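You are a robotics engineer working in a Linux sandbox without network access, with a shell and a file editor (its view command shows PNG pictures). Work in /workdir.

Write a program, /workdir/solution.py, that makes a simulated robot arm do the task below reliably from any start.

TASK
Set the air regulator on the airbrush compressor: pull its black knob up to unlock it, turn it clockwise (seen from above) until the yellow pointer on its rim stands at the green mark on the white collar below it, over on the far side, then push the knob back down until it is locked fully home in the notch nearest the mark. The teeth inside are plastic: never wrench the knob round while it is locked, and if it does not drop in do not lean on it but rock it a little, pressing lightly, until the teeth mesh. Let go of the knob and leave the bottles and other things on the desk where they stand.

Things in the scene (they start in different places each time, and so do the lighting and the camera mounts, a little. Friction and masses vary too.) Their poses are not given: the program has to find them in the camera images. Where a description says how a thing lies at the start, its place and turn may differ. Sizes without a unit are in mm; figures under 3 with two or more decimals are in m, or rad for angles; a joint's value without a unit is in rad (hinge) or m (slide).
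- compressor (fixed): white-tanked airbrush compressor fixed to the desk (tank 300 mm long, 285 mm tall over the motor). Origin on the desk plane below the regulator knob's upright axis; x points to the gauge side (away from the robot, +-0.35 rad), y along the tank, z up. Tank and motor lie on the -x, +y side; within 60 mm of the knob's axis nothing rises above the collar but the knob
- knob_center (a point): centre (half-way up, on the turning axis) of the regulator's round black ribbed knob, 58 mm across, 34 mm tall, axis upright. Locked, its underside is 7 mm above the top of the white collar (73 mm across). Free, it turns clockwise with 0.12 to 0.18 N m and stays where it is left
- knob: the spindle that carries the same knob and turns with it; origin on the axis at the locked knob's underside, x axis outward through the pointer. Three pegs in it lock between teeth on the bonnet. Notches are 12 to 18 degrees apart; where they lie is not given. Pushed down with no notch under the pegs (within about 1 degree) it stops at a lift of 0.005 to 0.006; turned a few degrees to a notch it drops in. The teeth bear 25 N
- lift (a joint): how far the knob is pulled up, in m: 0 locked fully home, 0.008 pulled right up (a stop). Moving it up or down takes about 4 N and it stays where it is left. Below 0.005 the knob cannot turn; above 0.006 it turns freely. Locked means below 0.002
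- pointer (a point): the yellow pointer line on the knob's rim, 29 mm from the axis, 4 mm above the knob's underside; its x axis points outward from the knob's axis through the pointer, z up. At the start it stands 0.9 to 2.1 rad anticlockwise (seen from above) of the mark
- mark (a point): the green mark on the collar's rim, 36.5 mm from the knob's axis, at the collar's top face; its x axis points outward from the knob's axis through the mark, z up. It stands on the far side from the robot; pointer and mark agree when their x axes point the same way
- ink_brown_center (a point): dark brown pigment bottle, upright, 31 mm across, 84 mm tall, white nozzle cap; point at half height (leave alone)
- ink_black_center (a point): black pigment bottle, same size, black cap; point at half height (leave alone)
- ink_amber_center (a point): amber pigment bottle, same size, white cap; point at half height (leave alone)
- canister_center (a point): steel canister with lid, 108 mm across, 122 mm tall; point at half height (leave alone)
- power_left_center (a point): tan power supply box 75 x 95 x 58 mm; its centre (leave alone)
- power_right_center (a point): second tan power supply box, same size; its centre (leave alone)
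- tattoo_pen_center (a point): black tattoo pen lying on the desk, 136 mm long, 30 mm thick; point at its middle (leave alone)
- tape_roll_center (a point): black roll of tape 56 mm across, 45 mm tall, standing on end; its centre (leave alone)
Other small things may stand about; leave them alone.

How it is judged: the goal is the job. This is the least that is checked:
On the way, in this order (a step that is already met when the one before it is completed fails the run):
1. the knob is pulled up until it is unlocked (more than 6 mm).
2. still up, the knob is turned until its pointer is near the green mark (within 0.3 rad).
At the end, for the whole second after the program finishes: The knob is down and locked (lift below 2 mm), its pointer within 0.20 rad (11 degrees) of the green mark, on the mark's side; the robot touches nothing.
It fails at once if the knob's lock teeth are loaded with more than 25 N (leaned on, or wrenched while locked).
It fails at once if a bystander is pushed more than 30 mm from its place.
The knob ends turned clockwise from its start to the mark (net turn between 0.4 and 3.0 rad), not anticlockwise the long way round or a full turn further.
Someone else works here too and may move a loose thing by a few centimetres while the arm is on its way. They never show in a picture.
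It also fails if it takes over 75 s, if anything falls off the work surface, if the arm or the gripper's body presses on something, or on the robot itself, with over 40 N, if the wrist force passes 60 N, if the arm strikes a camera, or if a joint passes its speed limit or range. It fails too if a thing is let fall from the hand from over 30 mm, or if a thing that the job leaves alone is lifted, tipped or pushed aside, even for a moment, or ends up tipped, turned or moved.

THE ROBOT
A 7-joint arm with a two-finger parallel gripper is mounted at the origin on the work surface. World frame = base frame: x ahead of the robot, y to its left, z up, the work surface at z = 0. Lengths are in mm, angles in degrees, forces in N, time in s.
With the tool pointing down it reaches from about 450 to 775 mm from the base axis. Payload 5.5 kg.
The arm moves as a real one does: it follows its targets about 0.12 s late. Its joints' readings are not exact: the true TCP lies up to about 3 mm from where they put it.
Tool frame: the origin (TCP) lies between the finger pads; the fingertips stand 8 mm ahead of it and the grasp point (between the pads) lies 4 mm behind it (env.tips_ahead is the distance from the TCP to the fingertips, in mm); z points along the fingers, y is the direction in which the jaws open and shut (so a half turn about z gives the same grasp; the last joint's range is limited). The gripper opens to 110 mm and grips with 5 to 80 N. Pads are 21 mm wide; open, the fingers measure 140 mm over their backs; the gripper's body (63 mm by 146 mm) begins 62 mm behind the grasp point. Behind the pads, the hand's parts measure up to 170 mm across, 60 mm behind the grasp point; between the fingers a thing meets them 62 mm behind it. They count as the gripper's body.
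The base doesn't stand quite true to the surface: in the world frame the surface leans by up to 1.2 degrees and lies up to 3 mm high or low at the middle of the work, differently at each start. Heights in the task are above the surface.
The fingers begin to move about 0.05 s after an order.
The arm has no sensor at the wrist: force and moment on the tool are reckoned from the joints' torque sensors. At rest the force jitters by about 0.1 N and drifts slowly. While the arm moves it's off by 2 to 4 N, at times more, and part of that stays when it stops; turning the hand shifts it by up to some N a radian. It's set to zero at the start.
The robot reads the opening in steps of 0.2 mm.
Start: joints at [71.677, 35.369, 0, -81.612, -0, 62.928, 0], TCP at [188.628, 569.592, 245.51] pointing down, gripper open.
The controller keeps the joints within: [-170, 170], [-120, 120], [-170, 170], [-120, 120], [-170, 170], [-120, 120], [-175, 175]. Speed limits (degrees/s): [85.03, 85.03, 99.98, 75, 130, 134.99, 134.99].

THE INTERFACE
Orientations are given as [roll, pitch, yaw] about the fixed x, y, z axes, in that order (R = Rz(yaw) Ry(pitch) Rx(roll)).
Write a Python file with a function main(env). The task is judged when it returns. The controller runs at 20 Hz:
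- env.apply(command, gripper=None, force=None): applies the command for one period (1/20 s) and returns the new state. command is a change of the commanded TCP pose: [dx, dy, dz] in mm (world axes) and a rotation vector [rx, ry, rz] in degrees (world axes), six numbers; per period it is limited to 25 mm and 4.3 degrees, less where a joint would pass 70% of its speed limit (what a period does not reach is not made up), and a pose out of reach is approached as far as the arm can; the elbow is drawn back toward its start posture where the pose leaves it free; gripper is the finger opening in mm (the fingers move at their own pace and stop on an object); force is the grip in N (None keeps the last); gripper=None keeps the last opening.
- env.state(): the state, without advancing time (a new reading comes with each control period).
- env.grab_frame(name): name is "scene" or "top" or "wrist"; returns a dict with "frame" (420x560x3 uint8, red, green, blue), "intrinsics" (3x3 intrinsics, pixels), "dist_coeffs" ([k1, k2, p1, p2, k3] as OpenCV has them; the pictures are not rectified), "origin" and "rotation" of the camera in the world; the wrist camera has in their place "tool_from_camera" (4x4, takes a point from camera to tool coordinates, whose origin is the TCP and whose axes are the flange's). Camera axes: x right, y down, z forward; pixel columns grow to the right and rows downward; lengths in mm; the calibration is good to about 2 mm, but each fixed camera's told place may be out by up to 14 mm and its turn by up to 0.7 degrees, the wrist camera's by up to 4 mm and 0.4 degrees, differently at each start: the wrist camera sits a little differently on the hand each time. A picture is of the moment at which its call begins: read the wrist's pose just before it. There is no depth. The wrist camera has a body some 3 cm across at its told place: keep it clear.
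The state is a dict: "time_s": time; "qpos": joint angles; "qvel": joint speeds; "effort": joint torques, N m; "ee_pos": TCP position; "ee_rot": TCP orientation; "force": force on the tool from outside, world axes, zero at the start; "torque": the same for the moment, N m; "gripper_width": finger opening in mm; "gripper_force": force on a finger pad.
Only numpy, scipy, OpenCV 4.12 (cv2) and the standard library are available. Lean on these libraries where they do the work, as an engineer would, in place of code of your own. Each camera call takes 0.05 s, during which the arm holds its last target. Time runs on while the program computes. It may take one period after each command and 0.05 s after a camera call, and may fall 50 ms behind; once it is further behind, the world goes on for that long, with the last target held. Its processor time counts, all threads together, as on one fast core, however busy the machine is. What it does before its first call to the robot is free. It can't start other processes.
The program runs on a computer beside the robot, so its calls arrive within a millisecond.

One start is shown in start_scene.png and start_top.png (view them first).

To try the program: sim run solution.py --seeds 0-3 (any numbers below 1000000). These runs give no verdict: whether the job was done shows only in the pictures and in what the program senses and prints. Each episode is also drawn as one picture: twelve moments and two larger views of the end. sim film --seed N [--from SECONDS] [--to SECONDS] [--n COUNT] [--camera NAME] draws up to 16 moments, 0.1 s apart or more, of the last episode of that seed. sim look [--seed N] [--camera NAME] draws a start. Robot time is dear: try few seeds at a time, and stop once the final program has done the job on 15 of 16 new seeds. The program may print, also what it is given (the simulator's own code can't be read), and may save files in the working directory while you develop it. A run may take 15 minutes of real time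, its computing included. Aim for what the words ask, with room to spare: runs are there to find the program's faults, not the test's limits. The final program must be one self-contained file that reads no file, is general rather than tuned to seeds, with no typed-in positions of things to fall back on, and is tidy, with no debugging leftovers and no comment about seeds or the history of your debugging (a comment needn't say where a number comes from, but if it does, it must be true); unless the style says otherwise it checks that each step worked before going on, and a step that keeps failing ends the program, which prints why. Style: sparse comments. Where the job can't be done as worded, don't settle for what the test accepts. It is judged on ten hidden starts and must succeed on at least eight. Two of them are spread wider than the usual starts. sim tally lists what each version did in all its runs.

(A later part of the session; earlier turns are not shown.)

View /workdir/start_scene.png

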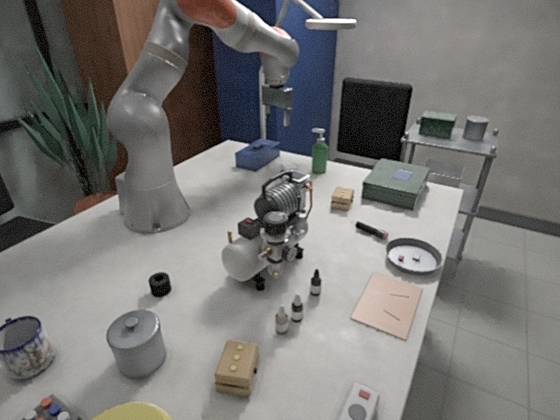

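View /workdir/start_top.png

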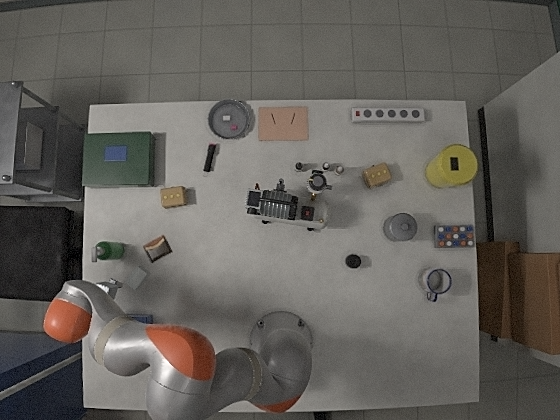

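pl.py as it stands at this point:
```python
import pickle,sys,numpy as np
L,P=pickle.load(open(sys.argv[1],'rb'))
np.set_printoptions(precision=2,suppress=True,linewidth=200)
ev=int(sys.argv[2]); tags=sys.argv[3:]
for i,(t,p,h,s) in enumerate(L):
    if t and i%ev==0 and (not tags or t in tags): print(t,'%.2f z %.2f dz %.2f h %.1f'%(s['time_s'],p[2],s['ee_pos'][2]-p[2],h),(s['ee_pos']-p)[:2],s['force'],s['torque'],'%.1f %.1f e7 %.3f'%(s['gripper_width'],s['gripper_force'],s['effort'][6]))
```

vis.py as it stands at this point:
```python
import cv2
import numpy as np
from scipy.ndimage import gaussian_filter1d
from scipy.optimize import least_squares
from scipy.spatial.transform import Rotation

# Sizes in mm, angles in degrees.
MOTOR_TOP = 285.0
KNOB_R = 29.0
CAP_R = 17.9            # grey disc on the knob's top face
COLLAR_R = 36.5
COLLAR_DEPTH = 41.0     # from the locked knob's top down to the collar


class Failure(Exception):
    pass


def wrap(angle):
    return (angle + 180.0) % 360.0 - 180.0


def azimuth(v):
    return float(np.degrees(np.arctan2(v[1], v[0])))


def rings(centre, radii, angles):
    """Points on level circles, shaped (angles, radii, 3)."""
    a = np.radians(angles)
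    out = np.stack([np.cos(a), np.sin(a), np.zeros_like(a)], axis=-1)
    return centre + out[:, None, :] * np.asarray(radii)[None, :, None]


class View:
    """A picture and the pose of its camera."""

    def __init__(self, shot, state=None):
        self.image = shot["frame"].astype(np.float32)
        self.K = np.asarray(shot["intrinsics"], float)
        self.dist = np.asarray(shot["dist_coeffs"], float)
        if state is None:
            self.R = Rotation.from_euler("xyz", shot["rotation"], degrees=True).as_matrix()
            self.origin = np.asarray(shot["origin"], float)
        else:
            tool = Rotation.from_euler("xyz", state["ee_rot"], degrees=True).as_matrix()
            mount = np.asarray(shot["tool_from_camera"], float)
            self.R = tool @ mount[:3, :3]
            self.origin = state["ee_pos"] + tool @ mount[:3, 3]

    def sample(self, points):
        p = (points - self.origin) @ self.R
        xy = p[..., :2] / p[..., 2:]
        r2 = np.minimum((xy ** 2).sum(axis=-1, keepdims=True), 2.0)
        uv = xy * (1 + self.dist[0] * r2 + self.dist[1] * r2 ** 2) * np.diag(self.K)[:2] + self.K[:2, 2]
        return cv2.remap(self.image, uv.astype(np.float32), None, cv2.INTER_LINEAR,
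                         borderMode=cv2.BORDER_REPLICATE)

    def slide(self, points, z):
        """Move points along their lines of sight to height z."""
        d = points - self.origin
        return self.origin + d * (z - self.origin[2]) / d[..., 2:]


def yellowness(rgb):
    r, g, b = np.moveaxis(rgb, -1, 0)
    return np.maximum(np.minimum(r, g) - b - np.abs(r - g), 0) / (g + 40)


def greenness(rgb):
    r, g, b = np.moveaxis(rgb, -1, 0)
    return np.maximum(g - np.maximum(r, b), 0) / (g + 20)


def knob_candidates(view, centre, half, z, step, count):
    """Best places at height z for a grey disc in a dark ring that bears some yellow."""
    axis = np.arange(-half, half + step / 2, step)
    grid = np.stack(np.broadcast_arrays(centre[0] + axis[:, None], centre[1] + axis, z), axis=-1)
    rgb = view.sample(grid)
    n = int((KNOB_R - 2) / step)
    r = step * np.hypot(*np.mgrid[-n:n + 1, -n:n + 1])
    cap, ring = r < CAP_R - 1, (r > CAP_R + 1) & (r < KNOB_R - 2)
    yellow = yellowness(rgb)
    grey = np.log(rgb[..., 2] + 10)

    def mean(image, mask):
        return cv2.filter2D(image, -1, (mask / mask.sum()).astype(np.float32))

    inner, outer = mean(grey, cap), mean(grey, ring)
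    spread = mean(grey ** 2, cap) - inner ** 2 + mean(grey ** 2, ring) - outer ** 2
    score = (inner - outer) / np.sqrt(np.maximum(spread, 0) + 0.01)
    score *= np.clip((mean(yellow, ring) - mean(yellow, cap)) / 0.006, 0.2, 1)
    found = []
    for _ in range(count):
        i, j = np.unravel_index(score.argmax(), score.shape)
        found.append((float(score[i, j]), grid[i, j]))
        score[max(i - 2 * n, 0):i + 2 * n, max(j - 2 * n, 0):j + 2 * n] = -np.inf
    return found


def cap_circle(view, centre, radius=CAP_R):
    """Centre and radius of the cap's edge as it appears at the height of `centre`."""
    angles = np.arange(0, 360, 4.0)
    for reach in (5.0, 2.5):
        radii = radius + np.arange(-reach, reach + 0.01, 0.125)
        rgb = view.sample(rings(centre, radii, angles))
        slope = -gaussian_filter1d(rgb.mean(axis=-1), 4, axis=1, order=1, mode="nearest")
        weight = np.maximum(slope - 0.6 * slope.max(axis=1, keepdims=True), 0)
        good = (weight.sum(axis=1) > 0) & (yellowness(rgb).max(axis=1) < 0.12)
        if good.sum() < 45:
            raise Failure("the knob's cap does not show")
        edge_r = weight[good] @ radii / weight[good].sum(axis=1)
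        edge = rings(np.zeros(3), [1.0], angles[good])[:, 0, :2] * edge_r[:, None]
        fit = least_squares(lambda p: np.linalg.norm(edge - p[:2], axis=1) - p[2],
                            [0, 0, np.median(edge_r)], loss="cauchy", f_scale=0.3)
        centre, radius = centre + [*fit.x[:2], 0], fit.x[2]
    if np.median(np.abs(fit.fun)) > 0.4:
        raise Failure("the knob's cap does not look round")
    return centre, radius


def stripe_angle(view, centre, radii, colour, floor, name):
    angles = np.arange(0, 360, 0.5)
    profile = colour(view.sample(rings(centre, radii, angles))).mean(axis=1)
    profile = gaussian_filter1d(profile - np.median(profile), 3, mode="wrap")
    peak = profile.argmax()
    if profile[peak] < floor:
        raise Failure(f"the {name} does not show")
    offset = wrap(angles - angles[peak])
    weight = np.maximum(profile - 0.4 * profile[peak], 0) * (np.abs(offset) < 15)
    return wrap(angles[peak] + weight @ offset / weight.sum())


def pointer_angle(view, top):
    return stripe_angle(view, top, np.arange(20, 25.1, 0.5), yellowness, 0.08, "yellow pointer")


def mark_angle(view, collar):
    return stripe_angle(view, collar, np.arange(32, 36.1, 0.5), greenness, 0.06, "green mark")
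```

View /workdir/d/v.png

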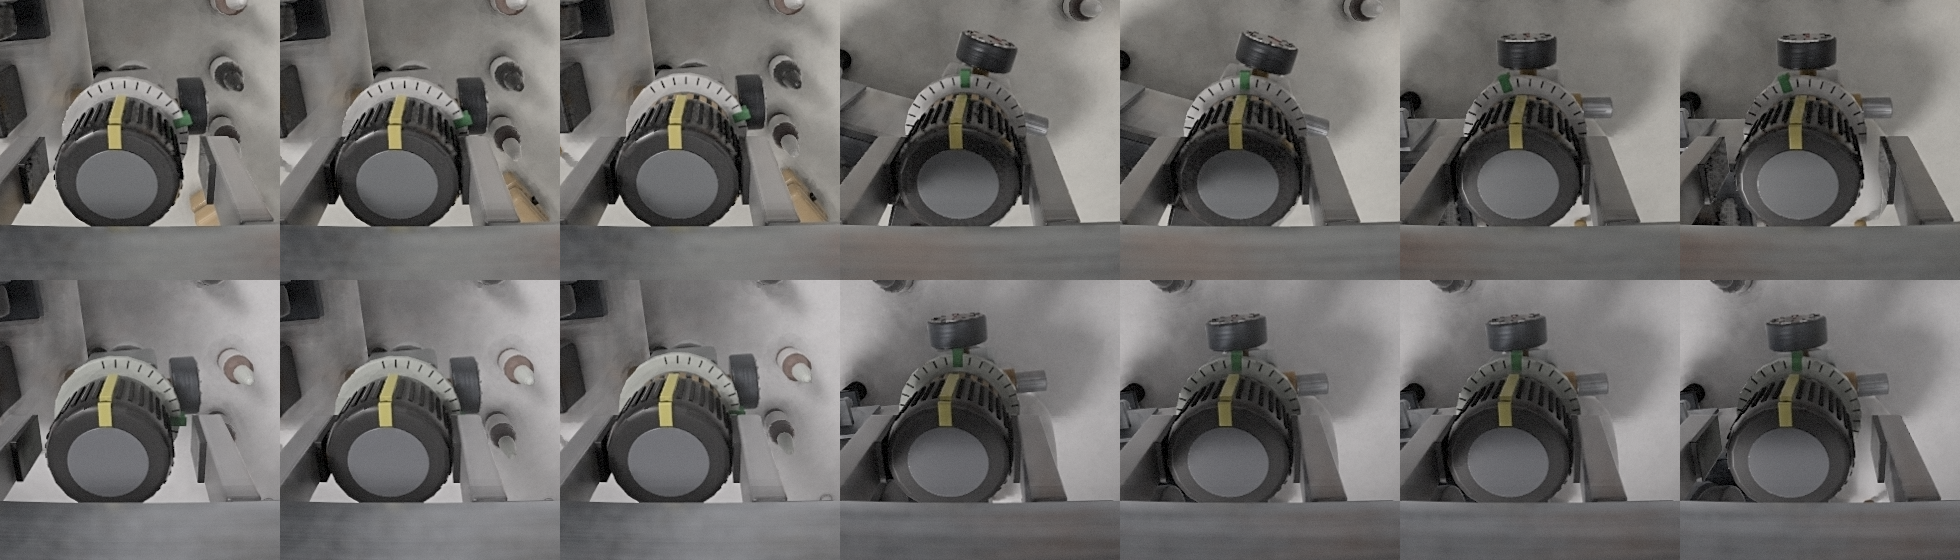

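```bash
cd /workdir; python3 - <<'E'
v=open('vis.py').read()
head='''"""Unlock the compressor's regulator knob, turn its pointer to the green mark and lock it again.

Lengths are in mm, angles in degrees, forces in N, moments in N m.
"""
import cv2
import numpy as np
from scipy.ndimage import gaussian_filter1d
from scipy.optimize import least_squares
from scipy.spatial.transform import Rotation

MOTOR_TOP = 285.0
KNOB_R = 29.0
CAP_R = 17.9            # grey disc on the knob's top face
COLLAR_DEPTH = 41.0     # from the locked knob's top down to the collar
TRAVEL_Z = MOTOR_TOP + 115
GRASP_DEPTH = 17.0      # TCP below the knob's top
OPENING = 78.0
GRIP = 18.0
MESHED = 4.0            # lift at which the pegs are between the teeth
FORCE_GAIN = 0.012      # mm per period and N
TWIST_LIMIT = 0.38
DEADLINE = 70.0
UP = np.array([0.0, 0.0, 1.0])


'''
body=v[v.index('class Failure'):]
body=body.replace('yellowness, 0.08','yellowness, 0.05').replace('greenness, 0.06','greenness, 0.04')
rest='''

def turn_to_mark(pointer, mark):
    """Signed turn that brings the pointer to the mark; clockwise is negative."""
    return wrap(mark - pointer + 60) - 60


class Arm:
    """Keeps the hand pointing down; `heading` is the azimuth of the wrist camera's side."""

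    def __init__(self, env):
        self.env = env
        self.state = env.state()
        self.zero = np.zeros(2)
        self.adopt_pose()

    def adopt_pose(self):
        self.pos = np.array(self.state["ee_pos"], float)
        self.rot = Rotation.from_euler("xyz", self.state["ee_rot"], degrees=True)
        self.heading = wrap(self.state["ee_rot"][2] + 180)

    @property
    def time(self):
        return self.state["time_s"]

    @property
    def push(self):
        return self.state["force"][2] - self.zero[0]

    @property
    def twist(self):
        return self.state["torque"][2] - self.zero[1]

    def step(self, shift=(0, 0, 0), turn=0.0, **grip):
        self.pos = self.pos + shift
        self.heading += turn
        rot = Rotation.from_euler("xyz", [180, 0, self.heading + 180], degrees=True)
        spin = (rot * self.rot.inv()).as_rotvec(degrees=True)
        self.rot = rot
        self.state = self.env.apply(np.r_[shift, spin], **grip)

    def wait(self, periods, **grip):
        for _ in range(periods):
            self.step(**grip)

    def tare(self):
        readings = []
        for _ in range(5):
            self.step()
            readings.append([self.state["force"][2], self.state["torque"][2]])
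        self.zero = np.mean(readings, axis=0)

    def glide(self, pos, heading, speed, guard=np.inf):
        """Smooth move that swings round the base."""
        start = np.array([np.hypot(*self.pos[:2]), azimuth(self.pos), self.pos[2], self.heading])
        end = np.array([np.hypot(*pos[:2]), azimuth(pos), pos[2], heading])
        periods = 1.5 * max(np.linalg.norm(pos - self.pos) / speed, abs(heading - self.heading) / 3.5)
        before = self.push
        for part in ease(periods):
            r, a, z, h = start + (end - start) * part
            point = np.array([r * np.cos(np.radians(a)), r * np.sin(np.radians(a)), z])
            self.step(point - self.pos, h - self.heading)
            if self.push - before > guard:
                raise Failure("the hand met something on its way down")

    def move(self, pos, heading=None, speed=12.0, guard=np.inf):
        heading = self.heading if heading is None else heading
        for _ in range(3):
            self.glide(pos, heading, speed, guard)
            self.wait(7)
            if (np.linalg.norm(self.state["ee_pos"] - pos) < 0.3
                    and abs(wrap(self.state["ee_rot"][2] + 180 - heading)) < 0.3):
                return
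            self.adopt_pose()
        raise Failure(f"the arm cannot reach {np.round(pos)}")

    def look(self):
        state = self.env.state()
        return View(self.env.grab_frame("wrist"), state)


def ease(periods):
    u = np.linspace(0, 1, int(periods) + 5)[1:]
    return u * u * (3 - 2 * u)


def find_knob(arm):
    """Rough centre of the knob's top: guessed from the top camera, confirmed from the wrist."""
    overview = View(arm.env.grab_frame("top"))
    guesses = [p for _, p in knob_candidates(overview, (450, 0), 450, MOTOR_TOP - 35, 2.5, 10)
               if 380 < np.hypot(*p[:2]) < 780]
    arm.glide(np.r_[arm.pos[:2], TRAVEL_Z], arm.heading, 15)
    for guess in guesses[:5]:
        try:
            arm.move(np.r_[guess[:2], TRAVEL_Z], azimuth(guess), speed=18)
            view = arm.look()
            _, spot = max((knob_candidates(view, guess, 100, z, 1.5, 1)[0]
                           for z in np.arange(195, MOTOR_TOP, 15)), key=lambda c: c[0])
            centre, radius = cap_circle(view, spot)
            top = view.slide(centre, view.origin[2] + (centre[2] - view.origin[2]) * CAP_R / radius)
            pointer_angle(view, top)
            mark_angle(view, top - COLLAR_DEPTH * UP)
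            return top
        except Failure as why:
            print(f"no knob at {np.round(guess[:2])}: {why}")
    raise Failure("the knob was not found")


def survey(arm, rough):
    """Centre of the knob's top and the pointer's and mark's azimuths.

    Views from several sides separate the camera's mounting error from the knob's place.
    """
    seen = []
    for side in (-55, 0, 55, 100):
        arm.move(np.r_[rough[:2], max(rough[2] + 70, MOTOR_TOP + 25)], azimuth(rough) + side)
        view = arm.look()
        try:
            spot = knob_candidates(view, rough, 45, rough[2], 1.0, 1)[0][1]
            seen.append((view, arm.heading, *cap_circle(view, spot)))
        except Failure as why:
            print(f"view skipped: {why}")
    if len(seen) < 3:
        raise Failure("too few clear views of the knob")

    def residuals(p):
        out = []
        for view, heading, centre, radius in seen:
            mount = Rotation.from_euler("z", heading, degrees=True).apply([p[3], p[4], 0])
            scale = (p[2] - view.origin[2]) / (centre[2] - view.origin[2])
            out += [*(view.slide(centre, p[2]) + mount - p[:3])[:2], 2 * (radius * scale - CAP_R)]
        return out

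    fit = least_squares(residuals, [*rough, 0, 0])
    if np.abs(fit.fun).max() > 1.5:
        raise Failure("the views of the knob disagree")
    top = fit.x[:3]
    pointers = [pointer_angle(view, view.slide(centre, top[2])) for view, _, centre, _ in seen]
    view, _, centre, _ = min(seen, key=lambda s: abs(s[1] - azimuth(top)))
    mark = mark_angle(view, view.slide(centre, top[2]) - COLLAR_DEPTH * UP)
    return top, pointers[0] + np.median(wrap(np.array(pointers) - pointers[0])), mark


class Knob:
    """The knob between the fingers. `top` is the centre of its top face when locked."""

    def __init__(self, arm, top):
        self.arm = arm
        self.top = top
        self.home_z = arm.pos[2]
        view = arm.look()
        self.seen_top = view.slide(cap_circle(view, knob_candidates(view, top, 40, top[2], 1.0, 1)[0][1])[0], top[2])
        self.cap_offset = self.seen_top - arm.pos
        self.first_heading = arm.heading

    @property
    def lift(self):
        return self.arm.state["ee_pos"][2] - self.home_z

    def observe(self):
        """Lift and remaining turn as the wrist camera sees them."""
        arm = self.arm
        view = arm.look()
        swing = Rotation.from_euler("z", arm.heading - self.first_heading, degrees=True)
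        expected = arm.state["ee_pos"] + swing.apply(self.cap_offset)
        centre, _ = cap_circle(view, expected)
        sight = centre - view.origin
        top = view.origin + sight * ((expected - view.origin)[:2] @ sight[:2]) / (sight[:2] @ sight[:2])
        collar = np.r_[top[:2], self.top[2] - COLLAR_DEPTH]
        return top[2] - self.top[2], view, top, collar

    def follow(self, dz=0.0, turn=0.0):
        """One period in which the hand gives way sideways to the knob's axis."""
        arm = self.arm
        if arm.time > DEADLINE:
            raise Failure("out of time")
        give = 0.15 * (arm.state["ee_pos"] - arm.pos)[:2]
        arm.step(np.r_[give, dz], turn)

    def press(self, force, turn=0.0, speed=0.12):
        """One period of pushing down (or, if negative, pulling up) with the given force."""
        self.follow(np.clip(FORCE_GAIN * (self.arm.push - force), -speed, speed), turn)

    def untwist(self):
        twist = self.arm.twist
        return np.clip(0.5 * (twist - np.clip(twist, -0.1, 0.1)), -0.1, 0.1)

    def drive(self, force, done=lambda: False, comply=False):
        """Push or pull until the knob stalls."""
        heights = []
        while not done() and (len(heights) < 12 or abs(heights[-1] - heights[-7]) > 0.08):
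            self.press(force, self.untwist() if comply else 0.0)
            heights.append(self.lift)

    def relax(self):
        for _ in range(10):
            self.press(0.0)

    def grip(self):
        arm = self.arm
        arm.wait(6, gripper=2 * KNOB_R + 5)
        arm.tare()
        arm.wait(5, gripper=2 * KNOB_R - 15, force=GRIP)
        self.relax()
        if abs(arm.state["gripper_width"] - 2 * KNOB_R) > 3 or arm.state["gripper_force"] < GRIP / 2:
            raise Failure("the fingers did not close on the knob")

    def pull_up(self):
        self.drive(-12.0, done=lambda: self.lift > 9.5)
        self.relax()
        lift = self.observe()[0]
        if lift < 6.5:
            raise Failure(f"the knob came up only {lift:.1f} mm")

    def turn_by(self, angle):
        arm = self.arm
        before = arm.twist
        # The first degrees go slowly, to feel whether the knob is free.
        probe = np.clip(angle, -3, 3)
        for _ in range(12):
            self.follow(turn=probe / 12)
            if (before - arm.twist) * np.sign(angle) > 0.5:
                raise Failure("the knob does not turn freely")
        rest = angle - probe
        for part in np.diff(ease(abs(rest) / 1.5), prepend=0):
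            self.follow(turn=rest * part)
        for _ in range(6):
            self.follow()

    def remaining_turn(self):
        _, view, top, collar = self.observe()
        return turn_to_mark(pointer_angle(view, top), mark_angle(view, collar))

    def align(self, turn):
        """Turn the pointer to the mark; returns the heading at which they agree."""
        for _ in range(4):
            self.turn_by(turn)
            # A fresh grip sheds the strain of the turn and zeroes the force readings.
            self.grip()
            turn = self.remaining_turn()
            if abs(turn) < 2:
                return self.arm.heading + turn
        raise Failure("the pointer will not come to the mark")

    def lower(self):
        """Lower the knob on to the teeth; returns the force it takes to slide."""
        readings = []
        start = self.lift
        while self.lift > start - 1.3 and len(readings) < 40:
            self.press(11.0, speed=0.08)
            readings.append(self.arm.push)
        drag = float(np.clip(np.median(readings[-8:]), 2.0, 7.0))
        self.drive(drag + 5, done=lambda: self.lift < MESHED, comply=True)
        return drag

    def rock(self, centre, drag):
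        """Rock ever wider about the mark, pressing lightly, so that the nearest notch is met first."""
        arm = self.arm
        lowest = self.lift
        tried = {-1: 0.0, 1: 0.0}
        for amplitude in np.arange(2.5, 11):
            for side in (-1, 1):
                goal = amplitude
                while (offset := side * (arm.heading - centre)) < goal and -side * arm.twist < TWIST_LIMIT:
                    if self.lift < MESHED:
                        return
                    if self.lift < lowest - 0.15:
                        lowest, goal = self.lift, max(goal, offset + 1)
                    # Turn only while the teeth bear the knob: it is left to sink once they do not.
                    borne = np.clip((arm.push - drag - 1.5) / 2.5, 0, 1)
                    rate = 0.5 if offset < tried[side] - 1 else 0.2
                    self.press(drag + 5, side * rate * borne)
                tried[side] = offset
        raise Failure("the teeth do not mesh")

    def lock(self, centre):
        drag = self.lower()
        if self.lift > MESHED:
            self.rock(centre, drag)
        self.drive(drag + 9, done=lambda: self.lift < -1.5, comply=True)
        self.relax()
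        if self.lift > 1.0:
            raise Failure(f"the knob stuck {self.lift:.1f} mm short of home")


def set_knob(arm, top, lift, pointer, mark):
    """Take hold of the knob, set it and lock it."""
    base = azimuth(top)
    turn = turn_to_mark(pointer, mark)
    # The camera faces the pointer as far as the last joint's range allows.
    heading = base + min(wrap(pointer - base - 60) + 60, 140)
    arm.step(gripper=OPENING)
    arm.glide(top + 35 * UP, heading, 8)
    arm.move(top + (lift - GRASP_DEPTH) * UP, speed=4, guard=12)
    knob = Knob(arm, top, lift)
    knob.grip()
    knob.pull_up()
    knob.lock(knob.align(turn))


def withdraw(arm):
    arm.wait(8, gripper=OPENING)
    arm.glide(np.r_[arm.pos[:2], max(arm.pos[2], MOTOR_TOP + 25)], arm.heading, 8)


def regulate(arm):
    top, pointer, mark = survey(arm, find_knob(arm))
    lift = 0.0
    for _ in range(3):
        try:
            set_knob(arm, top, lift, pointer, mark)
        except Failure as why:
            print(f"attempt failed: {why}")
        withdraw(arm)
        if arm.time > DEADLINE - 6:
            raise Failure("no time left to check the knob")
        now, pointer, mark = survey(arm, top)
        lift, error = now[2] - top[2], wrap(pointer - mark)
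        print(f"lift {lift:.1f} mm, pointer {error:+.1f} degrees from the mark")
        if lift < 1.5 and abs(error) < 10:
            return
        if arm.time > DEADLINE - 15:
            break
    raise Failure("the knob is not locked at the mark")


def main(env):
    arm = Arm(env)
    try:
        regulate(arm)
        print("done: the knob is locked at the mark")
    except Failure as why:
        print(f"stopped: {why}")
'''
rest=rest.replace('''    def __init__(self, arm, top):
        self.arm = arm
        self.top = top
        self.home_z = arm.pos[2]
        view = arm.look()
        self.seen_top = view.slide(cap_circle(view, knob_candidates(view, top, 40, top[2], 1.0, 1)[0][1])[0], top[2])
        self.cap_offset = self.seen_top - arm.pos
''','''    def __init__(self, arm, top, lift):
        self.arm = arm
        self.top = top
        self.home_z = arm.pos[2] - lift
        view = arm.look()
        spot = knob_candidates(view, top, 36, top[2] + lift, 1.0, 1)[0][1]
        self.cap_offset = cap_circle(view, spot)[0] - arm.pos
''').replace('''        """Lift and remaining turn as the wrist camera sees them."""''','''        """A wrist view and the centre of the knob's top as it shows there."""''').replace('''        top = view.origin + sight * ((expected - view.origin)[:2] @ sight[:2]) / (sight[:2] @ sight[:2])
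        collar = np.r_[top[:2], self.top[2] - COLLAR_DEPTH]
        return top[2] - self.top[2], view, top, collar
''','''        along = (expected - view.origin)[:2] @ sight[:2] / (sight[:2] @ sight[:2])
        return view, view.origin + along * sight
''').replace("lift = self.observe()[0]","lift = self.observe()[1][2] - self.top[2]").replace('''        _, view, top, collar = self.observe()
''','''        view, top = self.observe()
        collar = np.r_[top[:2], self.top[2] - COLLAR_DEPTH]
''')
open('solution.py','w').write(head+body+rest)
E
cat > dbg_tail.py <<'E'

import pickle,functools
LOG=[];PICS=[];TAG=[''];KN=[None]
def _w(cls,name):
    f=getattr(cls,name)
    def g(self,*a,**k):
        old=TAG[0];TAG[0]=name;KN[0]=self;t=self.arm.time;n=len(LOG)
        try:
            r=f(self,*a,**k)
        finally: TAG[0]=old
        z=self.arm.zero
        if name=='observe': print('  seen lift %.2f hand %.2f'%(r[1][2]-self.top[2],self.lift))
        else:
          P=[l[3]['force'][2]-z[0] for l in LOG[n:]] or [0];T=[l[3]['torque'][2]-z[1] for l in LOG[n:]] or [0]
          print('  %s %.1f-%.1f lift %.2f h %.1f F %.1f..%.1f T %.2f..%.2f'%(name,t,self.arm.time,self.lift,self.arm.heading,min(P),max(P),min(T),max(T)),r if r is None else round(r,2))
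        return r
    setattr(cls,name,g)
for n in 'pull_up turn_by remaining_turn lower rock lock observe'.split(): _w(Knob,n)
_s=Arm.step
def step(self,*a,**k):
    _s(self,*a,**k);LOG.append((TAG[0],self.pos.copy(),self.heading,self.state,self.zero.copy(),KN[0].lift if KN[0] else 0))
Arm.step=step
def look(self):
    s=self.env.state();f=self.env.grab_frame('wrist');PICS.append((TAG[0],s,f));return View(f,s)
Arm.look=look
_sv=survey
def survey(a,r):
    o=_sv(a,r);print('  survey',o[0].round(2),round(o[1],1),round(o[2],1),a.time);return o
_m=main
def main(env):
    top=env.grab_frame('top')
    try:_m(env)
    finally:
        k=int(top['origin'][0]*100);print('  log',k);pickle.dump((LOG,PICS,top),open('d/L%d.pkl'%k,'wb'))
E
cat solution.py dbg_tail.py > dbg.py; sim run dbg.py --seeds 0,2,3 2>&1 || sim run dbg.py --seeds 2-3
```

```text
seed 0: ran (47.05 s)
  peaks (forces smoothed over 0.04 s; joint_speed as a share of its limit): {'wrist_N': 11.84, 'joint_speed': 0.43}
  printed:
      survey [ 560.85 -112.56  246.39] 66.1 -3.1 11.6
      seen lift 7.99 hand 7.98
      pull_up 15.2-21.0 lift 7.98 h 66.1 F -12.6..0.6 T -0.04..0.06 None
      turn_by 21.0-24.4 lift 7.94 h -3.1 F -2.3..2.3 T 0.06..0.56 None
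      seen lift 7.60 hand 7.90
      remaining_turn 25.6-25.6 lift 7.90 h -3.1 F 0.0..0.0 T 0.00..0.00 0.28
      lower 25.6-28.3 lift 5.14 h -3.1 F 0.4..7.5 T -0.03..0.02 3.11
      rock 28.3-34.2 lift 3.96 h -8.7 F 4.6..9.3 T -0.25..0.28 None
      lock 25.6-37.5 lift 0.07 h -8.5 F -0.4..12.6 T -0.25..0.28 None
      survey [ 560.86 -112.53  246.43] -8.2 -3.1 45.7
    lift 0.0 mm, pointer -5.1 degrees from the mark
    done: the knob is locked at the mark
      log 35769
seed 2: ran (44.05 s)
  peaks (forces smoothed over 0.04 s; joint_speed as a share of its limit): {'wrist_N': 12.46, 'joint_speed': 0.43}
  printed:
      survey [ 538.57 -106.61  241.31] 69.1 -46.8 11.55
      seen lift 7.95 hand 7.99
      pull_up 15.1-20.4 lift 7.99 h 69.1 F -12.7..0.8 T -0.14..-0.00 None
      turn_by 20.4-25.3 lift 7.94 h -46.8 F -1.7..2.3 T -0.09..0.27 None
      seen lift 7.29 hand 7.92
      remaining_turn 26.6-26.6 lift 7.92 h -46.8 F 0.0..0.0 T 0.00..0.00 0.04
      lower 26.6-29.3 lift 5.24 h -46.8 F -0.2..7.3 T -0.07..0.03 2.92
      rock 29.3-31.4 lift 3.97 h -49.6 F 4.3..8.0 T -0.04..0.23 None
      lock 26.6-35.4 lift 0.18 h -49.5 F -1.0..12.3 T -0.07..0.23 None
      survey [ 538.59 -106.49  241.39] -49.6 -46.8 42.7
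    lift 0.1 mm, pointer -2.7 degrees from the mark
    done: the knob is locked at the mark
      log 34249
seed 3: ran (43.1 s)
  peaks (forces smoothed over 0.04 s; joint_speed as a share of its limit): {'wrist_N': 14.1, 'joint_speed': 0.45}
  printed:
      survey [464.39 -40.95 242.08] 89.2 -19.6 11.15
      seen lift 7.99 hand 7.98
      pull_up 14.6-19.5 lift 7.98 h 89.2 F -13.4..1.7 T -0.03..0.08 None
      turn_by 19.5-24.1 lift 8.00 h -19.6 F -2.7..2.1 T 0.06..0.36 None
      seen lift 7.80 hand 8.00
      remaining_turn 25.4-25.4 lift 8.00 h -19.6 F 0.0..0.0 T 0.00..0.00 0.77
      lower 25.4-28.2 lift 5.31 h -19.6 F 0.1..6.5 T -0.03..0.07 2.0
      rock 28.2-30.8 lift 3.96 h -17.1 F 2.1..7.3 T -0.11..0.30 None
      lock 25.4-33.9 lift 0.46 h -17.1 F -1.8..12.1 T -0.11..0.30 None
      survey [464.38 -40.89 242.05] -17.7 -19.6 41.75
    lift -0.0 mm, pointer +1.8 degrees from the mark
    done: the knob is locked at the mark
      log 32824
seed 0 drawn, picture: /workdir/pics/film_13_0.png
seed 2 drawn, picture: /workdir/pics/film_13_2.png
seed 3 drawn, picture: /workdir/pics/film_13_3.png
3 run
```

```bash
cd /workdir; cat > pl.py <<'E'
import pickle,sys,numpy as np
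L,P,_=pickle.load(open(sys.argv[1],'rb'))
ev=int(sys.argv[2]); tags=sys.argv[3:]
for i,(t,p,h,s,z,l) in enumerate(L):
    if i%ev==0 and t in tags: print(t,'%.2f lift %.2f h %.1f F %.1f T %.2f'%(s['time_s'],l,h,s['force'][2]-z[0],s['torque'][2]-z[1]),(s['ee_pos']-p).round(2))
E
python3 pl.py d/L35769.pkl 3 rock lock
```

View /workdir/pics/film_13_2.png

```text
rock 28.45 lift 5.12 h -3.7 F 7.5 T 0.17 [ 0.01 -0.01  0.21]
rock 28.60 lift 5.09 h -4.3 F 7.7 T 0.23 [ 0.   -0.01  0.2 ]
rock 28.75 lift 5.09 h -4.9 F 8.2 T 0.25 [0.   0.02 0.21]
rock 28.90 lift 5.07 h -5.5 F 8.2 T 0.20 [-0.    0.01  0.2 ]
rock 29.05 lift 5.07 h -4.0 F 7.7 T -0.13 [0.01 0.   0.19]
rock 29.20 lift 5.08 h -3.1 F 8.4 T -0.19 [0.02 0.   0.2 ]
rock 29.35 lift 5.07 h -2.5 F 8.6 T -0.20 [ 0.01 -0.01  0.2 ]
rock 29.50 lift 5.07 h -1.9 F 8.1 T -0.20 [0.01 0.   0.2 ]
rock 29.65 lift 5.07 h -1.3 F 7.3 T -0.23 [0.01 0.   0.21]
rock 29.80 lift 5.06 h -0.7 F 8.5 T -0.24 [0.01 0.   0.22]
rock 29.95 lift 5.06 h -0.8 F 8.6 T -0.24 [ 0.01 -0.01  0.21]
rock 30.10 lift 5.05 h -2.3 F 9.0 T 0.21 [-0.01  0.03  0.19]
rock 30.25 lift 5.07 h -3.8 F 8.6 T 0.18 [-0.02  0.03  0.17]
rock 30.40 lift 5.07 h -5.0 F 7.6 T 0.23 [-0.02  0.02  0.17]
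rock 30.55 lift 5.07 h -5.6 F 7.9 T 0.25 [-0.02  0.02  0.18]
rock 30.70 lift 5.06 h -6.2 F 8.2 T 0.22 [-0.01  0.01  0.17]
rock 30.85 lift 5.02 h -5.4 F 7.4 T 0.11 [-0.02 -0.02  0.14]
rock 31.00 lift 5.02 h -3.9 F 7.6 T -0.18 [ 0.01 -0.02  0.16]
rock 31.15 lift 5.02 h -2.4 F 8.4 T -0.18 [ 0.01 -0.02  0.17]
rock 31.30 lift 5.02 h -1.0 F 7.3 T -0.18 [ 0.01 -0.01  0.19]
rock 31.45 lift 5.02 h -0.4 F 8.0 T -0.21 [ 0.02 -0.01  0.2 ]
rock 31.60 lift 5.02 h 0.2 F 8.3 T -0.24 [ 0.01 -0.01  0.2 ]
rock 31.75 lift 5.02 h 0.8 F 8.5 T -0.24 [ 0.01 -0.01  0.19]
rock 31.90 lift 5.02 h -0.7 F 8.3 T 0.15 [-0.01  0.01  0.17]
rock 32.05 lift 5.02 h -2.2 F 8.4 T 0.21 [-0.02  0.02  0.16]
rock 32.20 lift 5.02 h -3.7 F 8.0 T 0.18 [-0.02  0.01  0.16]
rock 32.35 lift 5.02 h -5.2 F 8.2 T 0.20 [-0.02  0.02  0.16]
rock 32.50 lift 5.02 h -6.0 F 6.7 T 0.12 [-0.01  0.01  0.18]
rock 32.65 lift 4.99 h -6.6 F 6.8 T 0.15 [0.   0.01 0.18]
rock 32.80 lift 4.90 h -7.0 F 5.8 T 0.10 [0.01 0.01 0.15]
rock 32.95 lift 4.82 h -7.4 F 6.1 T 0.08 [ 0.   -0.01  0.15]
rock 33.10 lift 4.74 h -7.8 F 6.4 T 0.08 [-0.   -0.01  0.13]
rock 33.25 lift 4.67 h -8.1 F 5.6 T 0.11 [-0.   -0.01  0.13]
rock 33.40 lift 4.57 h -8.3 F 5.4 T 0.13 [-0.01 -0.04  0.13]
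rock 33.55 lift 4.48 h -8.5 F 4.7 T 0.11 [-0.01 -0.01  0.14]
rock 33.70 lift 4.37 h -8.5 F 4.8 T 0.13 [-0.    0.    0.15]
rock 33.85 lift 4.24 h -8.5 F 4.7 T 0.13 [0.   0.01 0.15]
rock 34.00 lift 4.12 h -8.6 F 4.8 T 0.14 [-0.    0.01  0.15]
rock 34.15 lift 4.00 h -8.6 F 4.9 T 0.13 [-0.    0.01  0.15]
lock 34.30 lift 3.87 h -8.6 F 4.9 T 0.13 [-0.   -0.    0.22]
lock 34.45 lift 3.64 h -8.6 F 4.8 T 0.14 [-0.   -0.    0.26]
lock 34.60 lift 3.38 h -8.5 F 5.2 T 0.10 [0.01 0.   0.25]
lock 34.75 lift 3.12 h -8.5 F 5.6 T 0.07 [-0.    0.    0.23]
lock 34.90 lift 2.89 h -8.5 F 5.5 T 0.09 [0.01 0.   0.24]
lock 35.05 lift 2.65 h -8.5 F 5.2 T 0.08 [0.01 0.01 0.24]
lock 35.20 lift 2.41 h -8.5 F 4.9 T 0.07 [0.   0.   0.25]
lock 35.35 lift 2.14 h -8.5 F 5.2 T 0.07 [-0.    0.    0.24]
lock 35.50 lift 1.90 h -8.5 F 5.0 T 0.08 [0.01 0.   0.26]
lock 35.65 lift 1.63 h -8.5 F 4.7 T 0.09 [0.   0.01 0.25]
lock 35.80 lift 1.37 h -8.5 F 4.9 T 0.07 [0.   0.01 0.25]
lock 35.95 lift 1.11 h -8.5 F 5.3 T 0.05 [0.   0.01 0.24]
lock 36.10 lift 0.86 h -8.5 F 5.8 T 0.07 [-0.    0.01  0.24]
lock 36.25 lift 0.63 h -8.5 F 5.7 T 0.08 [0.   0.   0.23]
lock 36.40 lift 0.39 h -8.5 F 5.3 T 0.08 [-0.    0.01  0.23]
lock 36.55 lift 0.15 h -8.5 F 5.4 T 0.07 [-0.    0.    0.24]
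lock 36.70 lift -0.06 h -8.5 F 8.0 T 0.05 [ 0.01 -0.01  0.27]
lock 36.85 lift -0.13 h -8.5 F 11.8 T 0.06 [ 0.02 -0.    0.3 ]
lock 37.00 lift -0.15 h -8.5 F 12.6 T 0.06 [ 0.02 -0.    0.28]
lock 37.15 lift -0.12 h -8.5 F 10.8 T 0.06 [-0.01  0.01  0.06]
lock 37.30 lift -0.01 h -8.5 F 4.0 T 0.06 [-0.04  0.   -0.13]
lock 37.45 lift 0.05 h -8.5 F 0.1 T 0.07 [-0.06  0.01 -0.15]
```

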